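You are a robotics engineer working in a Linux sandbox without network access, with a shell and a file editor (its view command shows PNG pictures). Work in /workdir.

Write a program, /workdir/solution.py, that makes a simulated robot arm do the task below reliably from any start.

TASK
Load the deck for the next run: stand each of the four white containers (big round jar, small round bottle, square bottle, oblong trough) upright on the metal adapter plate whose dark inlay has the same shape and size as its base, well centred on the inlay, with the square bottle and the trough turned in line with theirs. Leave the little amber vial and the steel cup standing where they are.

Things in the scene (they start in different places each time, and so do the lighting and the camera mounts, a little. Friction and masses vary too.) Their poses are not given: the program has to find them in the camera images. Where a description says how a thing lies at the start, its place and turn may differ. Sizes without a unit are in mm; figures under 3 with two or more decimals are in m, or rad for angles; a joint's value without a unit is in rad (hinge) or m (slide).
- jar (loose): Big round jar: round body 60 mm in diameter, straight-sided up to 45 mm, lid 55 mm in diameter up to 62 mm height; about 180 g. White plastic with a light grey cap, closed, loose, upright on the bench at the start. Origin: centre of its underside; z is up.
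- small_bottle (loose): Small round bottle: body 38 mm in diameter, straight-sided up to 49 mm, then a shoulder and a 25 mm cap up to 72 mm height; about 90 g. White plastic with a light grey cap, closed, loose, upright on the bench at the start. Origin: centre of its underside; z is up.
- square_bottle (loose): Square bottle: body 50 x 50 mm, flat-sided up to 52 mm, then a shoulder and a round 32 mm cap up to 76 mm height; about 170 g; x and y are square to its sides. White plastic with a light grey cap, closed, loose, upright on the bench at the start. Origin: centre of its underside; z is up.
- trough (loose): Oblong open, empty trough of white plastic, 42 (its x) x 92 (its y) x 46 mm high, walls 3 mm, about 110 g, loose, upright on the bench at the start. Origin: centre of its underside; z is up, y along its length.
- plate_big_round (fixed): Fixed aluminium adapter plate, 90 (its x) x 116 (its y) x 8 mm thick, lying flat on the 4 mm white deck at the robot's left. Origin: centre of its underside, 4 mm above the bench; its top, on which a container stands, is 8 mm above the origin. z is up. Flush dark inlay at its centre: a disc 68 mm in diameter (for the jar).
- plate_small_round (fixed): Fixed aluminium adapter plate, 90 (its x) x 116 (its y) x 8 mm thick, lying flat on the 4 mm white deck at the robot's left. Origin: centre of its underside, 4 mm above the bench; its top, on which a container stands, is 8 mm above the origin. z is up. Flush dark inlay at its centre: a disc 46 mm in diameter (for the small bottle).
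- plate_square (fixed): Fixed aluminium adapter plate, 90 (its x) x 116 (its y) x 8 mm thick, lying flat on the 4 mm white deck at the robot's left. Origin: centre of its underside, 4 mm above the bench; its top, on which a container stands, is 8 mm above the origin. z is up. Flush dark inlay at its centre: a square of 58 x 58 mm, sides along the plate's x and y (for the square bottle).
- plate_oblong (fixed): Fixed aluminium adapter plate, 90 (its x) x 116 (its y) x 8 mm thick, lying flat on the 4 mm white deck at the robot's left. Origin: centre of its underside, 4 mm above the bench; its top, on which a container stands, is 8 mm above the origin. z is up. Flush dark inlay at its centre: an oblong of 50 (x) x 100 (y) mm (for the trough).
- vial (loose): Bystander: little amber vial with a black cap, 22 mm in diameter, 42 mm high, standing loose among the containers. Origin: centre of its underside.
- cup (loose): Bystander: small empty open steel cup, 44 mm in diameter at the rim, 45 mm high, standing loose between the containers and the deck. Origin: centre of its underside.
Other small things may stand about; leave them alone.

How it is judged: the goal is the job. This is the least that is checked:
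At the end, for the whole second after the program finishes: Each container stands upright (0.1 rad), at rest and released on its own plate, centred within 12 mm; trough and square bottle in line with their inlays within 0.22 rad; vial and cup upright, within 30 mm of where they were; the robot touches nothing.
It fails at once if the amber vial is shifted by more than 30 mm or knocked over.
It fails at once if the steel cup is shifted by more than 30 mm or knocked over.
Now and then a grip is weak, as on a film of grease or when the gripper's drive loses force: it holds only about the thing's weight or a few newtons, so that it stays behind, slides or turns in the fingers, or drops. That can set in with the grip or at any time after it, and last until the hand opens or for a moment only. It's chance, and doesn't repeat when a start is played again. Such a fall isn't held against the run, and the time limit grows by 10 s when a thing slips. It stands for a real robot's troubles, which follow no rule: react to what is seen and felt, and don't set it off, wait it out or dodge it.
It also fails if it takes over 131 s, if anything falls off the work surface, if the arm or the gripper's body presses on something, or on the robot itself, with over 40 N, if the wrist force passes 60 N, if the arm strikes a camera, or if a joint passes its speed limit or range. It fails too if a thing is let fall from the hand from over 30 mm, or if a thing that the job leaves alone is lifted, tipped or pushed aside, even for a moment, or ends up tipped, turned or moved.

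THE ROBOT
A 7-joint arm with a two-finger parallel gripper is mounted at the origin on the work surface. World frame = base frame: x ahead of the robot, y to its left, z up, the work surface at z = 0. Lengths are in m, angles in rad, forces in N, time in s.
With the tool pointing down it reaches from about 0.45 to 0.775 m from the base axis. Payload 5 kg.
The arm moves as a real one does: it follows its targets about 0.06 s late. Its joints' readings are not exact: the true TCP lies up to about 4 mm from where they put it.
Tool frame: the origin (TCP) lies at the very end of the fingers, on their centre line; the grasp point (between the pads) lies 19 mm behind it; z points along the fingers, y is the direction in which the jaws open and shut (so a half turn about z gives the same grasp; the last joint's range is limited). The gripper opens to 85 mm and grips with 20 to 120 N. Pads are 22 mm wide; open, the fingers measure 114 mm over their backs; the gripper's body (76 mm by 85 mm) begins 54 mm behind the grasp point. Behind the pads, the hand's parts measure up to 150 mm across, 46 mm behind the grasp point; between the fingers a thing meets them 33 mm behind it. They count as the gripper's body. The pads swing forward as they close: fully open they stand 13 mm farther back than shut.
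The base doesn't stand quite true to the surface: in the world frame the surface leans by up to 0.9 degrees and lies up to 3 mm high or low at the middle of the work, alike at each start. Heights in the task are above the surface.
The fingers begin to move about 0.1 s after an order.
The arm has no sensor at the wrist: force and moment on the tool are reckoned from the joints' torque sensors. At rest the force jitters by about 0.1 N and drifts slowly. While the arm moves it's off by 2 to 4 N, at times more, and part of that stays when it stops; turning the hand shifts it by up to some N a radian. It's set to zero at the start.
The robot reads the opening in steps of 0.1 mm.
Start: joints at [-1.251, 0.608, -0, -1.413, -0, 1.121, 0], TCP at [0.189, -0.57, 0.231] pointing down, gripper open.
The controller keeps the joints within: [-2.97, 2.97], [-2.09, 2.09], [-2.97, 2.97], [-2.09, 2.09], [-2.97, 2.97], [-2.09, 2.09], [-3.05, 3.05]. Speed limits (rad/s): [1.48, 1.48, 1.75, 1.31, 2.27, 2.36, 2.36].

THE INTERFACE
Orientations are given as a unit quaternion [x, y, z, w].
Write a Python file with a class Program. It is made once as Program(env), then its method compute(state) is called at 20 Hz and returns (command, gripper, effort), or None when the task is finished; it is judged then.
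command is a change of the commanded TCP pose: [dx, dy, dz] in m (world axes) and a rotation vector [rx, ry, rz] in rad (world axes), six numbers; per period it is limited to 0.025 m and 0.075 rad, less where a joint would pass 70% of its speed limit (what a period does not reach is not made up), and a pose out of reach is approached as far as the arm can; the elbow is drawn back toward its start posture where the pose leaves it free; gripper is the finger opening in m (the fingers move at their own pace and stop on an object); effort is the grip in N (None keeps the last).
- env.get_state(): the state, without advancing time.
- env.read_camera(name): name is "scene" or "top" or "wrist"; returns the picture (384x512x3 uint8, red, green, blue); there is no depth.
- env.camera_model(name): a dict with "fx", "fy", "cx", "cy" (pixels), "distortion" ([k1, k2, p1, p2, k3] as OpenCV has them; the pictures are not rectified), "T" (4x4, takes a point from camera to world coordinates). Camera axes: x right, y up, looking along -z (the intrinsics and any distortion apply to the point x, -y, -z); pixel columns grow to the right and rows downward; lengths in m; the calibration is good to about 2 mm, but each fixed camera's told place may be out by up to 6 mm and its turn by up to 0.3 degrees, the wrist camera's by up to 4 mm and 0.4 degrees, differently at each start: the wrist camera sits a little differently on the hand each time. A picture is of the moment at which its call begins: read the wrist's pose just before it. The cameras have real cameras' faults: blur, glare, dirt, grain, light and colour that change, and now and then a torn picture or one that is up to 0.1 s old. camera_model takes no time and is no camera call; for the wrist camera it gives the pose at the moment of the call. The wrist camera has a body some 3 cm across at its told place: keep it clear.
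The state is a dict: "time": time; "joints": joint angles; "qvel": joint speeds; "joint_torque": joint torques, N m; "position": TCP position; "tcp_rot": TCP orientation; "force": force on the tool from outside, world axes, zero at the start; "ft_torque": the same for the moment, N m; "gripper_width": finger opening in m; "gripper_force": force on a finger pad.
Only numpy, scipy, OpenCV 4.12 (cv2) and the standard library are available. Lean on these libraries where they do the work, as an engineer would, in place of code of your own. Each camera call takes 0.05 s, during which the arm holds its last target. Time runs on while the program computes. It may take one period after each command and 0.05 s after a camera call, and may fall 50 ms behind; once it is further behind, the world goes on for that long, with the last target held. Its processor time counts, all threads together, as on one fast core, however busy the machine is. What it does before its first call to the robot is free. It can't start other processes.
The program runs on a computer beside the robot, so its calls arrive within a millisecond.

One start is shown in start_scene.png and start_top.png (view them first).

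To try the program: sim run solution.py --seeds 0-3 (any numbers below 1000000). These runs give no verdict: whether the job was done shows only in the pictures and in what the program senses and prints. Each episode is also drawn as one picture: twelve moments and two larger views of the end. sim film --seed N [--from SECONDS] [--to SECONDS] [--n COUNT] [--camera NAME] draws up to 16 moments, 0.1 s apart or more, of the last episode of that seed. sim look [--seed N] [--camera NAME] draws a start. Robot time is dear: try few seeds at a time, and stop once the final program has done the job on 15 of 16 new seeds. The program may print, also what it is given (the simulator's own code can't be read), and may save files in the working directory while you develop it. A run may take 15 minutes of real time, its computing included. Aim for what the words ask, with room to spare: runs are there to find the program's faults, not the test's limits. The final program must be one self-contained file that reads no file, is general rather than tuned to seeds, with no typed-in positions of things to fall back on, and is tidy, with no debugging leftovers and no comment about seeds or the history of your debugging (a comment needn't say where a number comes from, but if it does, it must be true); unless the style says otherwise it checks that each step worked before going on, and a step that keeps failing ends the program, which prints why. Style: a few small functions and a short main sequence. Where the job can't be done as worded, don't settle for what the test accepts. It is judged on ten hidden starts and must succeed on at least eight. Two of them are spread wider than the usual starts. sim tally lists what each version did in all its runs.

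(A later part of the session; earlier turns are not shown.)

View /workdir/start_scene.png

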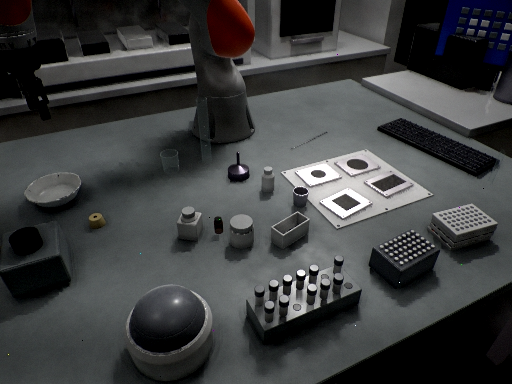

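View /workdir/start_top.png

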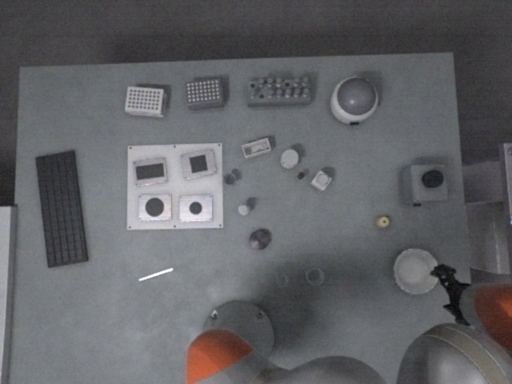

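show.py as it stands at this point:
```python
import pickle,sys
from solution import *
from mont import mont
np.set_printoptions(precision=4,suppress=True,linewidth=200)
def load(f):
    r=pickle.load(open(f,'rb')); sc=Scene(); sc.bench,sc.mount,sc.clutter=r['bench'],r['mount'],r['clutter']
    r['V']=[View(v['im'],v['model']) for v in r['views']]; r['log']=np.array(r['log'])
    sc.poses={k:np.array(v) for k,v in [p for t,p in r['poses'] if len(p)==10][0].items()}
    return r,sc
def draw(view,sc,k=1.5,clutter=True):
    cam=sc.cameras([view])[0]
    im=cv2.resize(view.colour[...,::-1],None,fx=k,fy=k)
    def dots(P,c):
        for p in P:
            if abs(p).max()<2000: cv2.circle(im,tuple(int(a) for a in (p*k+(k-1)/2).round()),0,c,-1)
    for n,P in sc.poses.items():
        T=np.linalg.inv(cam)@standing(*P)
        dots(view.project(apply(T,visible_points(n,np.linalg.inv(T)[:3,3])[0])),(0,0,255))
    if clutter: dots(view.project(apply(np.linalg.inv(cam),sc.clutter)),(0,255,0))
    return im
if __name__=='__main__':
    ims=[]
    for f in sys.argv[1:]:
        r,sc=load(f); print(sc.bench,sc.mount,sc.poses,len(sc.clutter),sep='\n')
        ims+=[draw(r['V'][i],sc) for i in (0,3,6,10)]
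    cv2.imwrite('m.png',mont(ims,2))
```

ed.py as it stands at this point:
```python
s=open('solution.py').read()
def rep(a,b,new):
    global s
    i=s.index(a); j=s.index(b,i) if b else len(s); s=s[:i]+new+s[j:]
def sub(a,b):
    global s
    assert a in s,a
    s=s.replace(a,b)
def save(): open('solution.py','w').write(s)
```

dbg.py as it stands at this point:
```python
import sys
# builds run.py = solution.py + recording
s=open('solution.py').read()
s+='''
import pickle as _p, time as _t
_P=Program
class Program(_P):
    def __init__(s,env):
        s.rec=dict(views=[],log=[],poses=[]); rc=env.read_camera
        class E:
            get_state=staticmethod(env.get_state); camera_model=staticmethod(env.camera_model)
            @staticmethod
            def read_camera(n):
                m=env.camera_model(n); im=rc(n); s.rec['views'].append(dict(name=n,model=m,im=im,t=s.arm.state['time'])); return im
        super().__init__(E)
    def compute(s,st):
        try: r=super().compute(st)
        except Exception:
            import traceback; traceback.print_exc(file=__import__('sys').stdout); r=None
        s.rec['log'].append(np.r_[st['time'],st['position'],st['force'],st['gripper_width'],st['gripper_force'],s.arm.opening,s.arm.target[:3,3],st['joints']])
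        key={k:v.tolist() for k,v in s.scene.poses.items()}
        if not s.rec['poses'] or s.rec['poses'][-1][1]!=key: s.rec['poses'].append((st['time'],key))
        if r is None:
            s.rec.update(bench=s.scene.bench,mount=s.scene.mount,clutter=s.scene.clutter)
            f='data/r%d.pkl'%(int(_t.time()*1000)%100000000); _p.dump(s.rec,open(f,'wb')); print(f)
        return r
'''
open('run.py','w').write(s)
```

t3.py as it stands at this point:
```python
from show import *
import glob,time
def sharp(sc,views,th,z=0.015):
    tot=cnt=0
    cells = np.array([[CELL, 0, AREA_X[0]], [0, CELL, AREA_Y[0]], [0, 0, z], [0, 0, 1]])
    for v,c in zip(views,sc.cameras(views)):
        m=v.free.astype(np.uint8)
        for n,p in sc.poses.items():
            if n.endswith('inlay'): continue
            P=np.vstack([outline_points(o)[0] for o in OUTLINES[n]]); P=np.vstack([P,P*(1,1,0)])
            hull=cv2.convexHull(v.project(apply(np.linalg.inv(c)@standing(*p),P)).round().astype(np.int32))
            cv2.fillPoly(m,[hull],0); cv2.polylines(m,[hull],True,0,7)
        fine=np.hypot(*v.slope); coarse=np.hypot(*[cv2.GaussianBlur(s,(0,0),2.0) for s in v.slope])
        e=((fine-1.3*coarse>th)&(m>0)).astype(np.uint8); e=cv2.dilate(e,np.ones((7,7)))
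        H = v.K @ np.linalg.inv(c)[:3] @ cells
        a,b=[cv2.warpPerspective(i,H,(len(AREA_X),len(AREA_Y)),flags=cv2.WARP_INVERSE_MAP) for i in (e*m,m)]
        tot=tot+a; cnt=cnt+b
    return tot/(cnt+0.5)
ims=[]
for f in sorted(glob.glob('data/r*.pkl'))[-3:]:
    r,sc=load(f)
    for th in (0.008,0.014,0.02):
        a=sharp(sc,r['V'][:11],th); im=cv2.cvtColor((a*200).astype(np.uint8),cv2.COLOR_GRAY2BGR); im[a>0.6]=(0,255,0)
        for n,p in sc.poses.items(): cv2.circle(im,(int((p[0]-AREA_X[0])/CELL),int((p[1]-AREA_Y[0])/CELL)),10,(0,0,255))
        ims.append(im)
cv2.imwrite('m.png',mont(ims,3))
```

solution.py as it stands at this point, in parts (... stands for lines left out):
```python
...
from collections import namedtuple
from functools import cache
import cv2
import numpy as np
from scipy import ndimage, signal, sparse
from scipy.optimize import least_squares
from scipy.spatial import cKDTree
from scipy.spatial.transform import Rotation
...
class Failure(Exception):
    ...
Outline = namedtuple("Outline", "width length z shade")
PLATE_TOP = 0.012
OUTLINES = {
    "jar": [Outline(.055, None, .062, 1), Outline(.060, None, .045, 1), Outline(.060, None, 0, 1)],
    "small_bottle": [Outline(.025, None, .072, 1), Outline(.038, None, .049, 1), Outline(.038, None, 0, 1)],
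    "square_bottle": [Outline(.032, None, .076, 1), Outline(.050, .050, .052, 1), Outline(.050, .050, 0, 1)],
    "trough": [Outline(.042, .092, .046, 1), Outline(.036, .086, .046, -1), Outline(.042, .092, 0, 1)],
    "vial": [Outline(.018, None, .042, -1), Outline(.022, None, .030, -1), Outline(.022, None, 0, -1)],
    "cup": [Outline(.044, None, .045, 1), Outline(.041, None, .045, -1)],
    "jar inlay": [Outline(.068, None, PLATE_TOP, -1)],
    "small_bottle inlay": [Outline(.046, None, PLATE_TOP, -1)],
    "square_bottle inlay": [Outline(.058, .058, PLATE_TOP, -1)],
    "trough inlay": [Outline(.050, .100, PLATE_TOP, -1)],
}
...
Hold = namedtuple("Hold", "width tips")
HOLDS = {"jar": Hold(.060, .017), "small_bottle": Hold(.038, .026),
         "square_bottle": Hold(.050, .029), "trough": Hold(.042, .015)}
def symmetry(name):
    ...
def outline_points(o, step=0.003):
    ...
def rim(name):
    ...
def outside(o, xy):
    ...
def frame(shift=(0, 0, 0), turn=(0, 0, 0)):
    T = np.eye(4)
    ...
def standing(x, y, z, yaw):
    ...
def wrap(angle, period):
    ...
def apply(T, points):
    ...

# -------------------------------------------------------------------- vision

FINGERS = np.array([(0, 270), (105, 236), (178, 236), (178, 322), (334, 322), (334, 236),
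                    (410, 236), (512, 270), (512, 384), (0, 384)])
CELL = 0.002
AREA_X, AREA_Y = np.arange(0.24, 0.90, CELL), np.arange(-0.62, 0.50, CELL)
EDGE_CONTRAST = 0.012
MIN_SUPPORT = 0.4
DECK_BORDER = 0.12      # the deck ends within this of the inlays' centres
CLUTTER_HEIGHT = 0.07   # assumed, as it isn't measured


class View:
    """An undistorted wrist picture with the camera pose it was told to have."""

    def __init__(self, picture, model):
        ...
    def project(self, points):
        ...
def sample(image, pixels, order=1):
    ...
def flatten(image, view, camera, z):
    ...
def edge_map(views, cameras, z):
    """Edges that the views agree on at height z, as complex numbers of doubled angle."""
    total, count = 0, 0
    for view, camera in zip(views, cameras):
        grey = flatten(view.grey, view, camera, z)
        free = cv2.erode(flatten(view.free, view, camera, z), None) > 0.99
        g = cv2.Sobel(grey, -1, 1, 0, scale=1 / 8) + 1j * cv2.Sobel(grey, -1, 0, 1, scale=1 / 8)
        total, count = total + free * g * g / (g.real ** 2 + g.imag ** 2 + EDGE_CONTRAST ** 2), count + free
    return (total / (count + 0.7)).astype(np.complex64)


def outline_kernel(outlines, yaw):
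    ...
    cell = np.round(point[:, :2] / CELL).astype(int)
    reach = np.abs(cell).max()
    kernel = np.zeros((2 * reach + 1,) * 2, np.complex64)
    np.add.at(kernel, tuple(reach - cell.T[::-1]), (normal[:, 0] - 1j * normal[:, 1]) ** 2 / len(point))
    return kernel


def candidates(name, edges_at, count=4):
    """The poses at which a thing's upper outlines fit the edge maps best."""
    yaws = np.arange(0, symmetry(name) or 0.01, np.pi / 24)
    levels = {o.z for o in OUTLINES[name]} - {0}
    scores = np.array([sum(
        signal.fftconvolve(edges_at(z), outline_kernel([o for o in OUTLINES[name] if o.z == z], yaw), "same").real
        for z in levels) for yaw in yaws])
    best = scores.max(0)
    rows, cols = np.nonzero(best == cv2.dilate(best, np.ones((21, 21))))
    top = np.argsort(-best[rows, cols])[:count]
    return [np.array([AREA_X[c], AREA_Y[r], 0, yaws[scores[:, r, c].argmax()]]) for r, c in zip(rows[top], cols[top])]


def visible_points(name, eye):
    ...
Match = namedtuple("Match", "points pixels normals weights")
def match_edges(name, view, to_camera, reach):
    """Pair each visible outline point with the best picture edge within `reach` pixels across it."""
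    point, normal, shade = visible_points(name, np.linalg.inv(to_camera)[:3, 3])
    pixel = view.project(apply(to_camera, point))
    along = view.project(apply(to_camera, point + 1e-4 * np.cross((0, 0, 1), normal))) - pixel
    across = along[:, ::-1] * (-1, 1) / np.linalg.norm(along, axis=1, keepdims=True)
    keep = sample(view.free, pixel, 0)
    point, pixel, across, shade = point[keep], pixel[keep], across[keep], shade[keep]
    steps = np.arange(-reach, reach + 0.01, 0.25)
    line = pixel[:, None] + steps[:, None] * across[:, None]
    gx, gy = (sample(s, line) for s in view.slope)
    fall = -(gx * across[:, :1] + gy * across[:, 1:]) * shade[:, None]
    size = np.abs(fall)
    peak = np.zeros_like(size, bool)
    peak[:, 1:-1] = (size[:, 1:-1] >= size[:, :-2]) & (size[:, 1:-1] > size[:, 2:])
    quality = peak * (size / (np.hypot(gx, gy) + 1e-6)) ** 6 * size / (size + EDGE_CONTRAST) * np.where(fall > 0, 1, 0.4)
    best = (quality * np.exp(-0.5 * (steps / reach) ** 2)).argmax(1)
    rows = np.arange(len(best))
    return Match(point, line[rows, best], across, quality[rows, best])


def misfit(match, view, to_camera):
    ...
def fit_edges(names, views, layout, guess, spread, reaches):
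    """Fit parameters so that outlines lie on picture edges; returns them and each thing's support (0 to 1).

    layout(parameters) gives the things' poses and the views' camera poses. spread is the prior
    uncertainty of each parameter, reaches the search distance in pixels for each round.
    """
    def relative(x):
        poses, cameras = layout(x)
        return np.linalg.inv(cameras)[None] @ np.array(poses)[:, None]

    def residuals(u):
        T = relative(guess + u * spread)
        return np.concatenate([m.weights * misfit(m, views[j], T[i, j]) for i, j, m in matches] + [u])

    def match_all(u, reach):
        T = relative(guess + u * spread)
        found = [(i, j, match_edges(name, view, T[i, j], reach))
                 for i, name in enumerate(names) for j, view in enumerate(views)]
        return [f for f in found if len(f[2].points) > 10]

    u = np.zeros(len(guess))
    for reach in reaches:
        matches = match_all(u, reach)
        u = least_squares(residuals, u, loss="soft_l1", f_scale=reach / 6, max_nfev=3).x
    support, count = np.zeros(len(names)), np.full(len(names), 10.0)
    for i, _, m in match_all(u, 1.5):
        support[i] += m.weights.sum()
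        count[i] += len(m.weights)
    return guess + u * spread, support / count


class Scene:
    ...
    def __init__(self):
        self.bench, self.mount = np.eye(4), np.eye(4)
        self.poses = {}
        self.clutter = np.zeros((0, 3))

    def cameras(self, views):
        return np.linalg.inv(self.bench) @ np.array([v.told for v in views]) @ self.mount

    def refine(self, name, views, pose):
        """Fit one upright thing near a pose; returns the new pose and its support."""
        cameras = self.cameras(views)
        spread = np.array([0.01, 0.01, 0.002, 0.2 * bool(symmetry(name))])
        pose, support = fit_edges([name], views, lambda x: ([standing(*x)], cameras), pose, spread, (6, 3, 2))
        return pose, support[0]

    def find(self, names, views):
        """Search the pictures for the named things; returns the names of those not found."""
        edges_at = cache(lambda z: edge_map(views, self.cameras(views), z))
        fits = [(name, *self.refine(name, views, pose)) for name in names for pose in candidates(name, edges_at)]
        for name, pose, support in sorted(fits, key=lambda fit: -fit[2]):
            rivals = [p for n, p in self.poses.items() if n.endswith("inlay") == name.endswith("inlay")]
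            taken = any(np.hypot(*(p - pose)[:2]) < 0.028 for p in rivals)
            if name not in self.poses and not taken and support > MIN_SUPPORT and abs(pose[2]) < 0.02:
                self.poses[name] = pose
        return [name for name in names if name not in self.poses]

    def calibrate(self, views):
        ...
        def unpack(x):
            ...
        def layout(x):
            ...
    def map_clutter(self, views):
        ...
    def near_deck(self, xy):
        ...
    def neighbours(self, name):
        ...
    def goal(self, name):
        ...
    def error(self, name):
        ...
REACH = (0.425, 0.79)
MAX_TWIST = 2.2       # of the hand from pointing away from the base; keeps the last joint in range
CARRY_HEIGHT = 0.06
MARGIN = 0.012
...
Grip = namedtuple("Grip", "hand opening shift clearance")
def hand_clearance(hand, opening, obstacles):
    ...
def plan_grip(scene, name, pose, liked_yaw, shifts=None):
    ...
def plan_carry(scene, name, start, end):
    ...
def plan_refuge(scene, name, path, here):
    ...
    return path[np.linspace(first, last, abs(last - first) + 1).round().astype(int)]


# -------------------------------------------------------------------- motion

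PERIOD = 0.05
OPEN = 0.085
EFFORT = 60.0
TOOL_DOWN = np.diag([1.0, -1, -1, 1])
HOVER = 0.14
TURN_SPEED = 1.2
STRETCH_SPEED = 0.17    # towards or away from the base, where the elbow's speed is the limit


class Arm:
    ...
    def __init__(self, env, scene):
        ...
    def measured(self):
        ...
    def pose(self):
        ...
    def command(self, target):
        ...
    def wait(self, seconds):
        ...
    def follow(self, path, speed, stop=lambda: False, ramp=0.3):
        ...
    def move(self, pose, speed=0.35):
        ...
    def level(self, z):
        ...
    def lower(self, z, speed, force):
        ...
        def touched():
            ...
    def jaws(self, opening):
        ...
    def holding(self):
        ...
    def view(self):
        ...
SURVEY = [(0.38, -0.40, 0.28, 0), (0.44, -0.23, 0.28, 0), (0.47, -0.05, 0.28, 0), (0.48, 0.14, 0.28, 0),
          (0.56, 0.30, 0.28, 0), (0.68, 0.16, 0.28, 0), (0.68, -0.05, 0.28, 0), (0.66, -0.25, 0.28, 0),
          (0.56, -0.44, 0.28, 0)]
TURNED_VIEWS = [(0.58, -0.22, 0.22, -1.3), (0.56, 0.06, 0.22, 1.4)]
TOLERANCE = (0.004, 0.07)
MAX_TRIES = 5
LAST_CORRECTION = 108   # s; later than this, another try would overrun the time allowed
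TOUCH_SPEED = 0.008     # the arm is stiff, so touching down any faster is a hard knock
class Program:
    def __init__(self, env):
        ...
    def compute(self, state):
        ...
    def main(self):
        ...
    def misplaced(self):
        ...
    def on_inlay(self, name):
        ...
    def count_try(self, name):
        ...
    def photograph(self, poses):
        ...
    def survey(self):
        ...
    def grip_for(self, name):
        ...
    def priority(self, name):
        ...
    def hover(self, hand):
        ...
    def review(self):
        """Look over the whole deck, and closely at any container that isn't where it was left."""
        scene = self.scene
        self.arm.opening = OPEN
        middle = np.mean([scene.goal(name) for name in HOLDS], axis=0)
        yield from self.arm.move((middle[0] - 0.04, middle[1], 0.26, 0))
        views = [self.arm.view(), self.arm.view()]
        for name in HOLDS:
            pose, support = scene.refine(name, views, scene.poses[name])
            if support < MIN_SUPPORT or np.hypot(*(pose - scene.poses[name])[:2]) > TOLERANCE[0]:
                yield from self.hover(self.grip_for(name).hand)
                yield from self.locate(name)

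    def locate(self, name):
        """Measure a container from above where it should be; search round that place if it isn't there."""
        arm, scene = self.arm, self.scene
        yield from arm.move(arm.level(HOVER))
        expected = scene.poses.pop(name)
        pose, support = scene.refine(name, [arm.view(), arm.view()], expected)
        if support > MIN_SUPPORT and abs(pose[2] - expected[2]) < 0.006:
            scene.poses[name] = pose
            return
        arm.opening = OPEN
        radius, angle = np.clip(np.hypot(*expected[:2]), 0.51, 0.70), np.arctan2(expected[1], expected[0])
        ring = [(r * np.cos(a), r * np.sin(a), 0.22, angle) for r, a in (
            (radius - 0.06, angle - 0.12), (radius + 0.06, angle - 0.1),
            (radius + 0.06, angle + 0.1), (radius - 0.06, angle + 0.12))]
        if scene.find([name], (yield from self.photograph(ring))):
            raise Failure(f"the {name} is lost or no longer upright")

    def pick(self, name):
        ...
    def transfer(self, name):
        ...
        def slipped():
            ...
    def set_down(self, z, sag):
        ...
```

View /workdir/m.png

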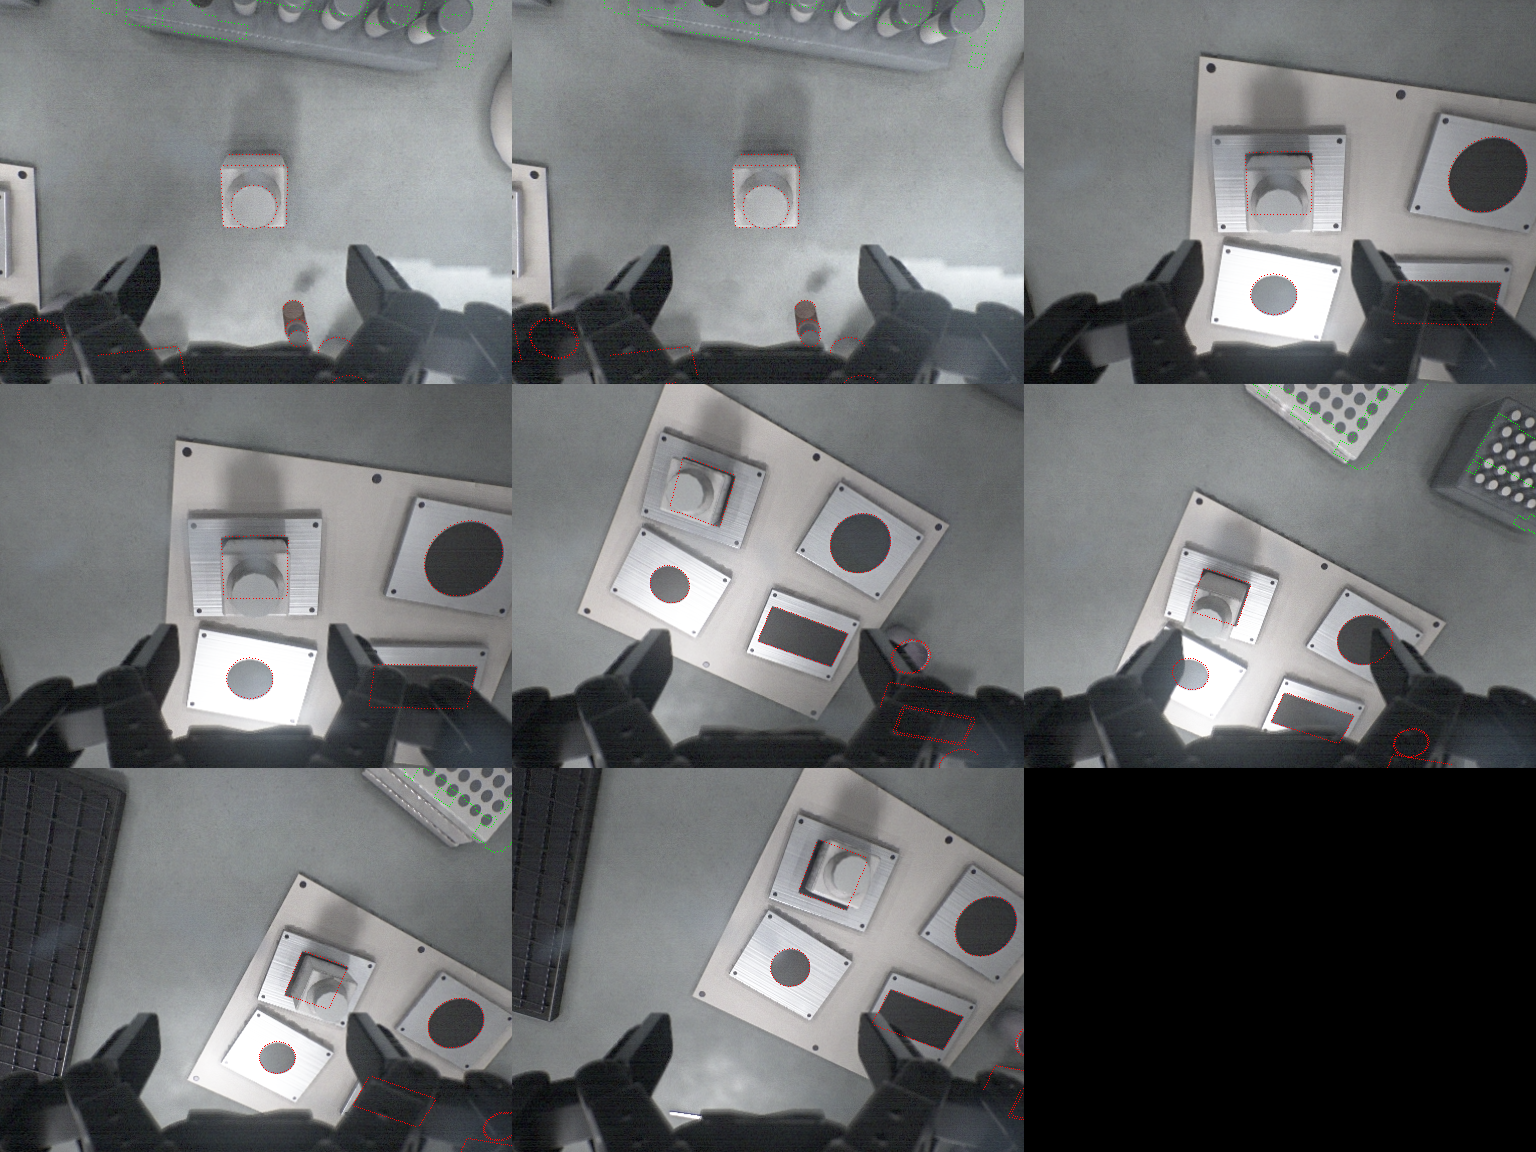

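```bash
cd /workdir; cat > t4.py <<'E'
from show import *
import glob,solution as S
from multiprocessing import Pool
def sup(name,views,sc,pose):
    out=[]
    cams=sc.cameras(views); res=[]
    for v,c in zip(views,cams):
        T=np.linalg.inv(c)@standing(*pose)
        point, normal, shade = visible_points(name, np.linalg.inv(T)[:3, 3])
        pixel = v.project(apply(T, point))
        along = v.project(apply(T, point + 1e-4 * np.cross((0, 0, 1), normal))) - pixel
        across = along[:, ::-1] * (-1, 1) / np.linalg.norm(along, axis=1, keepdims=True)
        keep = sample(v.free, pixel, 0); pixel,across,shade=pixel[keep],across[keep],shade[keep]
        row=[]
        for reach,c0,pol in [(1.5,.012,.4),(1.5,.012,1),(1.5,.005,1),(2,.005,1),(2,.005,.7),(2,.012,1)]:
            steps = np.arange(-reach, reach + 0.01, 0.25)
            line = pixel[:, None] + steps[:, None] * across[:, None]
            gx, gy = (sample(s, line) for s in v.slope)
            fall = -(gx * across[:, :1] + gy * across[:, 1:]) * shade[:, None]; size=abs(fall)
            peak = np.zeros_like(size, bool)
            peak[:, 1:-1] = (size[:, 1:-1] >= size[:, :-2]) & (size[:, 1:-1] > size[:, 2:])
            q = peak * (size / (np.hypot(gx, gy) + 1e-6)) ** 6 * size / (size + c0) * np.where(fall > 0, 1, pol)
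            row.append(q.max(1).sum())
        res.append(row+[len(pixel)])
    res=np.sum(res,0); return res[:-1]/(res[-1]+10)
def fit(sc,name,views,pose):
    cams=sc.cameras(views)
    return fit_edges([name],views,lambda x:([standing(*x)],cams),pose,np.array([.01,.01,0,.2*bool(symmetry(name))]),(6,3,2))[0]
def job(f):
    r,sc=load(f); out=[]; V=r['V']; rng=np.random.default_rng(0)
    edges_at = cache(lambda z: edge_map(V[:9], sc.cameras(V[:9]), z))
    for n in OUTLINES:
        out.append(('survey true',n,sup(n,V[:9],sc,sc.poses[n])))
        for c in candidates(n,edges_at):
            p,_=sc.refine(n,V[:9],c)
            if np.hypot(*(p-sc.poses[n])[:2])>0.03 and not any(np.hypot(*(p-q)[:2])<0.028 and m.endswith('inlay')==n.endswith('inlay') for m,q in sc.poses.items()): out.append(('survey false',n,sup(n,V[:9],sc,p)))
    for v,raw in list(zip(V,r['views']))[11::2]:
        c=sc.cameras([v])[0]
        if c[2,3]>0.3: continue
        tcp=apply(c,np.array([0,0.027,0.155]))
        for n in HOLDS:
            for kind,p in (('bench',sc.poses[n]),('plate',sc.goal(n))):
                if np.hypot(*(p[:2]-tcp[:2]))<0.03:
                    q=fit(sc,n,[v],p); out.append((kind+' true',n,sup(n,[v],sc,q)))
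                    for k in range(4):
                        a=rng.uniform(0,6.28); d=rng.uniform(.005,.03); g=fit(sc,n,[v],p+(d*np.cos(a),d*np.sin(a),0,rng.normal()*.2))
                        if np.hypot(*(g-q)[:2])>0.003: out.append((kind+' off',n,sup(n,[v],sc,g)))
    for n in HOLDS:
        for v in V[3:6]+[V[10]]:
            out.append(('empty',n,sup(n,[v],sc,fit(sc,n,[v],sc.goal(n)))))
    return out
if __name__=='__main__':
    o=sum(Pool(4).map(job,sorted(glob.glob('data/r*.pkl'))[2:]),[])
    for k in sorted({a for a,_,_ in o}):
        for n in OUTLINES:
            A=np.array([s for a,b,s in o if a==k and b==n])
            if len(A): print(k,n,len(A),(A.min(0) if 'true' in k else A.max(0)).round(2),np.median(A,0).round(2))
E
OMP_NUM_THREADS=1 python3 t4.py
```

```text
bench off jar 28 [0.33 0.4  0.46 0.53 0.48 0.47] [0.08 0.12 0.17 0.21 0.18 0.15]
bench off small_bottle 36 [0.19 0.25 0.29 0.38 0.33 0.32] [0.07 0.11 0.15 0.19 0.15 0.13]
bench off square_bottle 32 [0.29 0.32 0.38 0.42 0.39 0.36] [0.12 0.18 0.23 0.27 0.22 0.21]
bench off trough 36 [0.56 0.59 0.63 0.65 0.64 0.6 ] [0.21 0.26 0.31 0.38 0.34 0.32]
bench true jar 7 [0.62 0.63 0.69 0.74 0.72 0.67] [0.64 0.67 0.72 0.74 0.73 0.69]
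bench true small_bottle 9 [0.54 0.57 0.63 0.69 0.66 0.61] [0.61 0.62 0.68 0.72 0.71 0.66]
bench true square_bottle 8 [0.57 0.58 0.64 0.69 0.67 0.6 ] [0.63 0.66 0.7  0.74 0.72 0.68]
bench true trough 9 [0.64 0.64 0.7  0.71 0.71 0.65] [0.81 0.81 0.85 0.86 0.86 0.82]
empty jar 32 [0.32 0.81 0.83 0.87 0.61 0.85] [0.15 0.27 0.31 0.35 0.27 0.3 ]
empty small_bottle 32 [0.23 0.54 0.58 0.6  0.43 0.55] [0.14 0.23 0.26 0.3  0.25 0.26]
empty square_bottle 32 [0.27 0.66 0.68 0.68 0.48 0.66] [0.15 0.31 0.35 0.39 0.3  0.34]
empty trough 32 [0.34 0.47 0.51 0.61 0.51 0.56] [0.21 0.29 0.34 0.43 0.35 0.35]
plate off jar 24 [0.33 0.39 0.43 0.52 0.46 0.48] [0.13 0.17 0.21 0.26 0.23 0.2 ]
plate off small_bottle 28 [0.22 0.34 0.39 0.45 0.37 0.39] [0.1  0.13 0.16 0.21 0.17 0.16]
plate off square_bottle 33 [0.25 0.28 0.33 0.39 0.36 0.33] [0.14 0.2  0.24 0.28 0.24 0.23]
plate off trough 28 [0.38 0.43 0.51 0.53 0.5  0.47] [0.19 0.25 0.29 0.35 0.3  0.29]
plate true jar 7 [0.48 0.56 0.62 0.67 0.6  0.6 ] [0.51 0.61 0.67 0.7  0.66 0.63]
plate true small_bottle 7 [0.41 0.53 0.59 0.64 0.56 0.57] [0.47 0.58 0.65 0.68 0.63 0.63]
plate true square_bottle 9 [0.39 0.47 0.54 0.6  0.55 0.53] [0.44 0.55 0.61 0.7  0.6  0.61]
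plate true trough 7 [0.65 0.65 0.75 0.75 0.75 0.66] [0.72 0.73 0.77 0.8  0.79 0.75]
survey false jar 13 [0.19 0.32 0.37 0.45 0.35 0.38] [0.15 0.23 0.26 0.33 0.28 0.29]
survey false small_bottle 10 [0.22 0.27 0.32 0.39 0.38 0.33] [0.17 0.19 0.24 0.28 0.27 0.22]
survey false square_bottle 16 [0.33 0.36 0.4  0.46 0.44 0.43] [0.18 0.27 0.31 0.38 0.32 0.32]
survey false trough 24 [0.4  0.44 0.47 0.52 0.49 0.48] [0.26 0.32 0.39 0.46 0.4  0.39]
survey false vial 24 [0.27 0.46 0.5  0.6  0.48 0.55] [0.19 0.27 0.31 0.37 0.33 0.33]
survey false cup 15 [0.36 0.52 0.57 0.6  0.51 0.54] [0.23 0.34 0.39 0.46 0.38 0.39]
survey false jar inlay 24 [0.4  0.55 0.59 0.69 0.58 0.63] [0.29 0.33 0.38 0.45 0.42 0.39]
survey false small_bottle inlay 23 [0.4  0.47 0.55 0.62 0.57 0.54] [0.29 0.34 0.39 0.47 0.43 0.42]
survey false square_bottle inlay 10 [0.47 0.48 0.52 0.57 0.52 0.51] [0.31 0.36 0.43 0.49 0.46 0.43]
survey false trough inlay 24 [0.48 0.61 0.66 0.69 0.59 0.64] [0.34 0.45 0.5  0.56 0.51 0.5 ]
survey true jar 8 [0.6  0.65 0.71 0.75 0.72 0.69] [0.64 0.67 0.73 0.77 0.75 0.71]
survey true small_bottle 8 [0.55 0.58 0.65 0.69 0.67 0.61] [0.64 0.67 0.72 0.76 0.73 0.7 ]
survey true square_bottle 8 [0.63 0.63 0.71 0.75 0.75 0.67] [0.69 0.7  0.76 0.8  0.79 0.74]
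survey true trough 8 [0.72 0.72 0.79 0.8  0.8  0.73] [0.79 0.79 0.84 0.87 0.86 0.82]
survey true vial 8 [0.59 0.68 0.72 0.75 0.71 0.71] [0.61 0.68 0.73 0.77 0.72 0.72]
survey true cup 8 [0.48 0.55 0.59 0.72 0.69 0.68] [0.57 0.67 0.72 0.81 0.76 0.76]
survey true jar inlay 8 [0.81 0.81 0.87 0.87 0.87 0.81] [0.91 0.91 0.93 0.94 0.94 0.91]
survey true small_bottle inlay 8 [0.84 0.84 0.88 0.88 0.88 0.84] [0.9  0.9  0.92 0.92 0.92 0.9 ]
survey true square_bottle inlay 8 [0.77 0.77 0.79 0.89 0.89 0.85] [0.9  0.9  0.93 0.93 0.93 0.9 ]
survey true trough inlay 8 [0.87 0.87 0.91 0.91 0.91 0.87] [0.92 0.92 0.94 0.94 0.94 0.92]
```

```bash
cd /workdir; sed -i 's/\[(1.5,.012,.4),(1.5,.012,1),(1.5,.005,1),(2,.005,1),(2,.005,.7),(2,.012,1)\]/[(1.5,.005,.4),(2,.005,.4),(2,.005,.5),(2,.003,.5),(2,.005,.25)]/' t4.py; OMP_NUM_THREADS=1 python3 t4.py; cat > t5.py <<'E'
from show import *
r,sc=load('data/r17039327.pkl'); V=r['V'][-4:]; n='square_bottle'
e=cache(lambda z: edge_map(V, sc.cameras(V), z))
for c in candidates(n,e)+[sc.goal(n)]: print(c,sc.refine(n,V,c))
E
python3 t5.py
```

```text
bench off jar 28 [0.37 0.44 0.46 0.47 0.42] [0.12 0.15 0.16 0.18 0.12]
bench off small_bottle 36 [0.23 0.29 0.3  0.32 0.27] [0.1  0.12 0.13 0.15 0.11]
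bench off square_bottle 32 [0.34 0.37 0.38 0.4  0.35] [0.15 0.18 0.19 0.21 0.16]
bench off trough 36 [0.6  0.63 0.64 0.65 0.63] [0.25 0.31 0.32 0.34 0.28]
bench true jar 7 [0.67 0.69 0.7  0.72 0.68] [0.68 0.71 0.72 0.74 0.71]
bench true small_bottle 9 [0.58 0.63 0.64 0.66 0.62] [0.66 0.7  0.7  0.72 0.7 ]
bench true square_bottle 8 [0.63 0.66 0.66 0.7  0.65] [0.67 0.71 0.71 0.73 0.7 ]
bench true trough 9 [0.7  0.71 0.71 0.73 0.71] [0.85 0.86 0.86 0.87 0.86]
empty jar 32 [0.33 0.35 0.43 0.44 0.24] [0.17 0.19 0.22 0.24 0.15]
empty small_bottle 32 [0.25 0.29 0.33 0.35 0.22] [0.16 0.19 0.21 0.23 0.16]
empty square_bottle 32 [0.31 0.36 0.37 0.4  0.35] [0.2  0.22 0.25 0.27 0.18]
empty trough 32 [0.38 0.42 0.44 0.46 0.42] [0.24 0.28 0.31 0.33 0.26]
plate off jar 24 [0.36 0.42 0.43 0.45 0.4 ] [0.16 0.19 0.2  0.22 0.18]
plate off small_bottle 28 [0.25 0.29 0.32 0.34 0.26] [0.12 0.15 0.16 0.18 0.14]
plate off square_bottle 33 [0.29 0.34 0.35 0.37 0.33] [0.17 0.21 0.22 0.24 0.19]
plate off trough 28 [0.45 0.47 0.48 0.51 0.46] [0.22 0.26 0.27 0.3  0.24]
plate true jar 7 [0.52 0.53 0.55 0.57 0.49] [0.55 0.59 0.61 0.64 0.55]
plate true small_bottle 7 [0.44 0.47 0.5  0.52 0.43] [0.5  0.52 0.56 0.57 0.47]
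plate true square_bottle 9 [0.44 0.48 0.51 0.53 0.44] [0.49 0.51 0.54 0.56 0.48]
plate true trough 7 [0.75 0.75 0.75 0.79 0.75] [0.77 0.78 0.79 0.81 0.78]
survey false jar 13 [0.24 0.3  0.31 0.34 0.29] [0.18 0.21 0.23 0.25 0.19]
survey false small_bottle 10 [0.29 0.37 0.37 0.42 0.37] [0.23 0.26 0.27 0.3  0.26]
survey false square_bottle 16 [0.36 0.42 0.42 0.43 0.41] [0.23 0.27 0.28 0.31 0.24]
survey false trough 24 [0.43 0.47 0.47 0.49 0.45] [0.3  0.35 0.37 0.39 0.33]
survey false vial 24 [0.31 0.38 0.4  0.41 0.37] [0.22 0.25 0.28 0.29 0.22]
survey false cup 15 [0.4  0.41 0.44 0.46 0.37] [0.27 0.31 0.34 0.36 0.29]
survey false jar inlay 24 [0.44 0.5  0.52 0.54 0.47] [0.34 0.4  0.41 0.44 0.4 ]
survey false small_bottle inlay 23 [0.46 0.53 0.55 0.58 0.52] [0.34 0.39 0.42 0.43 0.37]
survey false square_bottle inlay 10 [0.51 0.52 0.52 0.54 0.52] [0.35 0.42 0.43 0.46 0.41]
survey false trough inlay 24 [0.53 0.56 0.57 0.61 0.55] [0.38 0.44 0.47 0.49 0.39]
survey true jar 8 [0.65 0.68 0.69 0.71 0.67] [0.69 0.73 0.73 0.76 0.72]
survey true small_bottle 8 [0.62 0.66 0.66 0.69 0.65] [0.69 0.71 0.72 0.74 0.7 ]
survey true square_bottle 8 [0.7  0.75 0.75 0.78 0.74] [0.75 0.78 0.78 0.8  0.77]
survey true trough 8 [0.78 0.79 0.8  0.82 0.78] [0.83 0.86 0.86 0.88 0.86]
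survey true vial 8 [0.63 0.66 0.68 0.69 0.64] [0.64 0.67 0.69 0.7  0.65]
survey true cup 8 [0.51 0.66 0.67 0.68 0.65] [0.62 0.73 0.74 0.75 0.72]
survey true jar inlay 8 [0.87 0.87 0.87 0.89 0.87] [0.93 0.94 0.94 0.94 0.94]
survey true small_bottle inlay 8 [0.88 0.88 0.88 0.9  0.88] [0.92 0.92 0.92 0.93 0.92]
survey true square_bottle inlay 8 [0.79 0.89 0.89 0.9  0.89] [0.93 0.93 0.93 0.94 0.93]
survey true trough inlay 8 [0.91 0.91 0.91 0.92 0.91] [0.94 0.94 0.94 0.95 0.94]
[0.58   0.306  0.     0.1309] (array([0.577 , 0.305 , 0.003 , 0.1392]), np.float64(0.3265548696748897))
[0.792 0.268 0.    0.   ] (array([ 0.7941,  0.2691, -0.0024, -0.0825]), np.float64(0.20136800174303554))
[0.83  0.126 0.    0.   ] (array([0.8263, 0.1262, 0.0003, 0.0009]), np.float64(0.3082811610197211))
[0.494  0.168  0.     0.1309] (array([ 0.4958,  0.1614, -0.0021,  0.1118]), np.float64(0.24562894921775658))
[0.5758 0.3036 0.012  0.1335] (array([0.5773, 0.3026, 0.0143, 0.1395]), np.float64(0.567067417504629))
```

```bash
cd /workdir; python3 - <<'E'
from ed import *
sub("EDGE_CONTRAST = 0.012\nMIN_SUPPORT = 0.4\n","CLEAR_EDGE, FAINT_EDGE = 0.012, 0.005   # slopes of log brightness\nMIN_SUPPORT = 0.42\n")
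sub("g.imag ** 2 + EDGE_CONTRAST ** 2","g.imag ** 2 + CLEAR_EDGE ** 2")
sub("    quality = peak * (size / (np.hypot(gx, gy) + 1e-6)) ** 6 * size / (size + EDGE_CONTRAST) * np.where(fall > 0, 1, 0.4)\n",
"    parallel = (size / (np.hypot(gx, gy) + 1e-6)) ** 6\n    quality = peak * parallel * size / (size + FAINT_EDGE) * np.where(fall > 0, 1, 0.4)\n")
sub("match_all(u, 1.5)","match_all(u, 2)")
sub('''def candidates(name, edges_at, count=4):
    """The poses at which a thing's upper outlines fit the edge maps best."""''','''def candidates(name, edges_at, base, count=4):
    """The poses, standing at height base, at which a thing's upper outlines fit the edge maps best."""''')
rep("    scores = np.array([sum(","    best = scores",'''    scores = np.zeros((len(yaws), len(AREA_Y), len(AREA_X)))
    for score, yaw in zip(scores, yaws):
        for z in levels:
            kernel = outline_kernel([o for o in OUTLINES[name] if o.z == z], yaw)
            score += signal.fftconvolve(edges_at(base + z), kernel, "same").real
''')
sub('''    return [np.array([AREA_X[c], AREA_Y[r], 0, yaws[scores[:, r, c].argmax()]]) for r, c in zip(rows[top], cols[top])]''',
'''    return [np.array([AREA_X[c], AREA_Y[r], base, yaws[scores[:, r, c].argmax()]])
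            for r, c in zip(rows[top], cols[top])]''')
rep("    def refine(","        for name, pose, support in sorted",'''    def refine(self, name, views, pose, rise=0.0, lean=0.0):
        """Fit one thing near a pose, its height and lean as uncertain as given; returns the pose and its support."""
        cameras, middle = self.cameras(views), frame((0, 0, OUTLINES[name][0].z / 2))

        def layout(x):
            return [standing(*x[:4]) @ middle @ frame(turn=(x[4], x[5], 0)) @ np.linalg.inv(middle)], cameras

        spread = np.array([0.01, 0.01, rise, 0.2 * bool(symmetry(name)), lean, lean])
        x, support = fit_edges([name], views, layout, np.r_[pose, 0, 0], spread, (8, 6, 3, 2) if lean else (6, 3, 2))
        return x[:4], support[0]

    def measure(self, name, views, expected):
        """The best fit from several starts round an expected pose."""
        starts = [expected + (dx, dy, 0, 0) for dx, dy in ((0, 0), (.006, 0), (-.006, 0), (0, .006), (0, -.006))]
        return max((self.refine(name, views, start) for start in starts), key=lambda fit: fit[1])

    def find(self, names, views, bases=(0,), lean=0.0):
        """Search the pictures for the named things; returns the names of those not found."""
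        edges_at = cache(lambda z: edge_map(views, self.cameras(views), z))
        fits = [(name, *self.refine(name, views, pose, 0.003, lean))
                for name in names for base in bases for pose in candidates(name, edges_at, base)]
''')
sub("abs(pose[2]) < 0.02:","abs(pose[2]) < 0.025:")
sub("scene.refine(name, views, scene.poses[name])","scene.measure(name, views, scene.poses[name])")
sub("scene.refine(name, [arm.view(), arm.view()], expected)","scene.measure(name, [arm.view(), arm.view()], expected)")
sub("if support > MIN_SUPPORT and abs(pose[2] - expected[2]) < 0.006:","if support > MIN_SUPPORT:")
sub("(yield from self.photograph(ring))):","(yield from self.photograph(ring)), bases=(0, PLATE_TOP), lean=0.1):")
sub("EFFORT = 60.0","EFFORT = 45.0")
save()
E
cat > t5.py <<'E'
from show import *
import time
r,sc=load('data/r17039327.pkl'); V=r['V'][-4:]; n='square_bottle'
print(sc.measure(n,r['V'][13:15],sc.goal(n)),sc.goal(n))
del sc.poses[n]; t=time.time(); print(sc.find([n],V,(0,PLATE_TOP),0.1),sc.poses[n],time.time()-t)
E
python3 t5.py; python3 dbg.py; sim run run.py --seeds 6,8-14
```

```text
(array([0.5767, 0.3019, 0.012 , 0.1366]), np.float64(0.5381906832715456)) [0.5758 0.3036 0.012  0.1335]
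[] [0.5772 0.3026 0.0141 0.1391] 1.4553050994873047
seed 6: ran (79.52 s, 2.87 s of it while the program computed)
  peaks (forces smoothed over 0.04 s; joint_speed as a share of its limit): {'wrist_N': 16.3, 'joint_speed': 0.69}
  printed:
    31 s: the square_bottle is 1.8 mm off centre.
    47 s: the small_bottle is 0.9 mm off centre.
    62 s: the trough is 0.1 mm off centre.
    77 s: the jar is 0.9 mm off centre.
    All four containers stand on their inlays.
    data/r17667713.pkl
seed 8: ran (90.06 s, 3.06 s of it while the program computed)
  peaks (forces smoothed over 0.04 s; joint_speed as a share of its limit): {'wrist_N': 24.47, 'joint_speed': 0.62}
  printed:
    31 s: the small_bottle is 0.8 mm off centre.
    45 s: the square_bottle is 1.5 mm off centre.
    52 s: the trough slipped.
    57 s: the trough is 579.5 mm off centre.
    72 s: the trough is 0.1 mm off centre.
    87 s: the jar is 1.1 mm off centre.
    All four containers stand on their inlays.
    data/r17699745.pkl
seed 9: ran (91.92 s, 3.32 s of it while the program computed)
  peaks (forces smoothed over 0.04 s; joint_speed as a share of its limit): {'wrist_N': 23.53, 'joint_speed': 0.58}
  printed:
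    24 s: the small_bottle slipped.
    30 s: the small_bottle is 668.8 mm off centre.
    46 s: the small_bottle is 0.7 mm off centre.
    59 s: the square_bottle is 1.4 mm off centre.
    74 s: the jar is 1.0 mm off centre.
    88 s: the trough is 0.3 mm off centre.
    All four containers stand on their inlays.
    data/r17713958.pkl
seed 10: ran (75.68 s, 3.08 s of it while the program computed)
  peaks (forces smoothed over 0.04 s; joint_speed as a share of its limit): {'wrist_N': 25.91, 'joint_speed': 0.58}
  printed:
    31 s: the trough is 0.7 mm off centre.
    44 s: the jar is 0.7 mm off centre.
    58 s: the small_bottle is 0.7 mm off centre.
    73 s: the square_bottle is 0.4 mm off centre.
    All four containers stand on their inlays.
    data/r17657520.pkl
seed 11: ran (96.87 s, 2.02 s of it while the program computed)
  peaks (forces smoothed over 0.04 s; joint_speed as a share of its limit): {'wrist_N': 26.96, 'joint_speed': 0.58}
  printed:
    31 s: the square_bottle is 2.1 mm off centre.
    47 s: the trough is 0.3 mm off centre.
    52 s: the small_bottle slipped.
    55 s: the small_bottle is 452.0 mm off centre.
    62 s: the small_bottle slipped.
    68 s: the small_bottle is 209.5 mm off centre.
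    80 s: the small_bottle is 1.9 mm off centre.
    94 s: the jar is 1.2 mm off centre.
    All four containers stand on their inlays.
    data/r17908053.pkl
seed 12: ran (86.63 s, 3.38 s of it while the program computed)
  peaks (forces smoothed over 0.04 s; joint_speed as a share of its limit): {'wrist_N': 21.82, 'joint_speed': 0.65}
  printed:
    36 s: the square_bottle is 2.3 mm off centre.
    41 s: the trough slipped.
    44 s: the trough is 341.5 mm off centre.
    56 s: the trough is 0.8 mm off centre.
    71 s: the jar is 1.4 mm off centre.
    84 s: the small_bottle is 1.0 mm off centre.
    All four containers stand on their inlays.
    data/r17899866.pkl
seed 13: ran (79.39 s, 3.14 s of it while the program computed)
  peaks (forces smoothed over 0.04 s; joint_speed as a share of its limit): {'wrist_N': 18.3, 'joint_speed': 0.65}
  printed:
    34 s: the trough is 0.0 mm off centre.
    48 s: the small_bottle is 1.2 mm off centre.
    61 s: the square_bottle is 2.7 mm off centre.
    77 s: the jar is 0.8 mm off centre.
    All four containers stand on their inlays.
    data/r17891895.pkl
seed 14: ran (76.05 s, 1.8 s of it while the program computed)
  peaks (forces smoothed over 0.04 s; joint_speed as a share of its limit): {'wrist_N': 28.12, 'joint_speed': 0.58}
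  printed:
    31 s: the trough is 0.3 mm off centre.
    46 s: the jar is 1.2 mm off centre.
    59 s: the small_bottle is 1.6 mm off centre.
    72 s: the square_bottle is 0.4 mm off centre.
    All four containers stand on their inlays.
    data/r17899169.pkl
seed 6 drawn, picture: /workdir/pics/film_23_6.png
seed 8 drawn, picture: /workdir/pics/film_23_8.png
seed 9 drawn, picture: /workdir/pics/film_23_9.png
seed 10 drawn, picture: /workdir/pics/film_23_10.png
seed 11 drawn, picture: /workdir/pics/film_23_11.png
seed 12 drawn, picture: /workdir/pics/film_23_12.png
seed 13 drawn, picture: /workdir/pics/film_23_13.png
seed 14 drawn, picture: /workdir/pics/film_23_14.png
8 run
```

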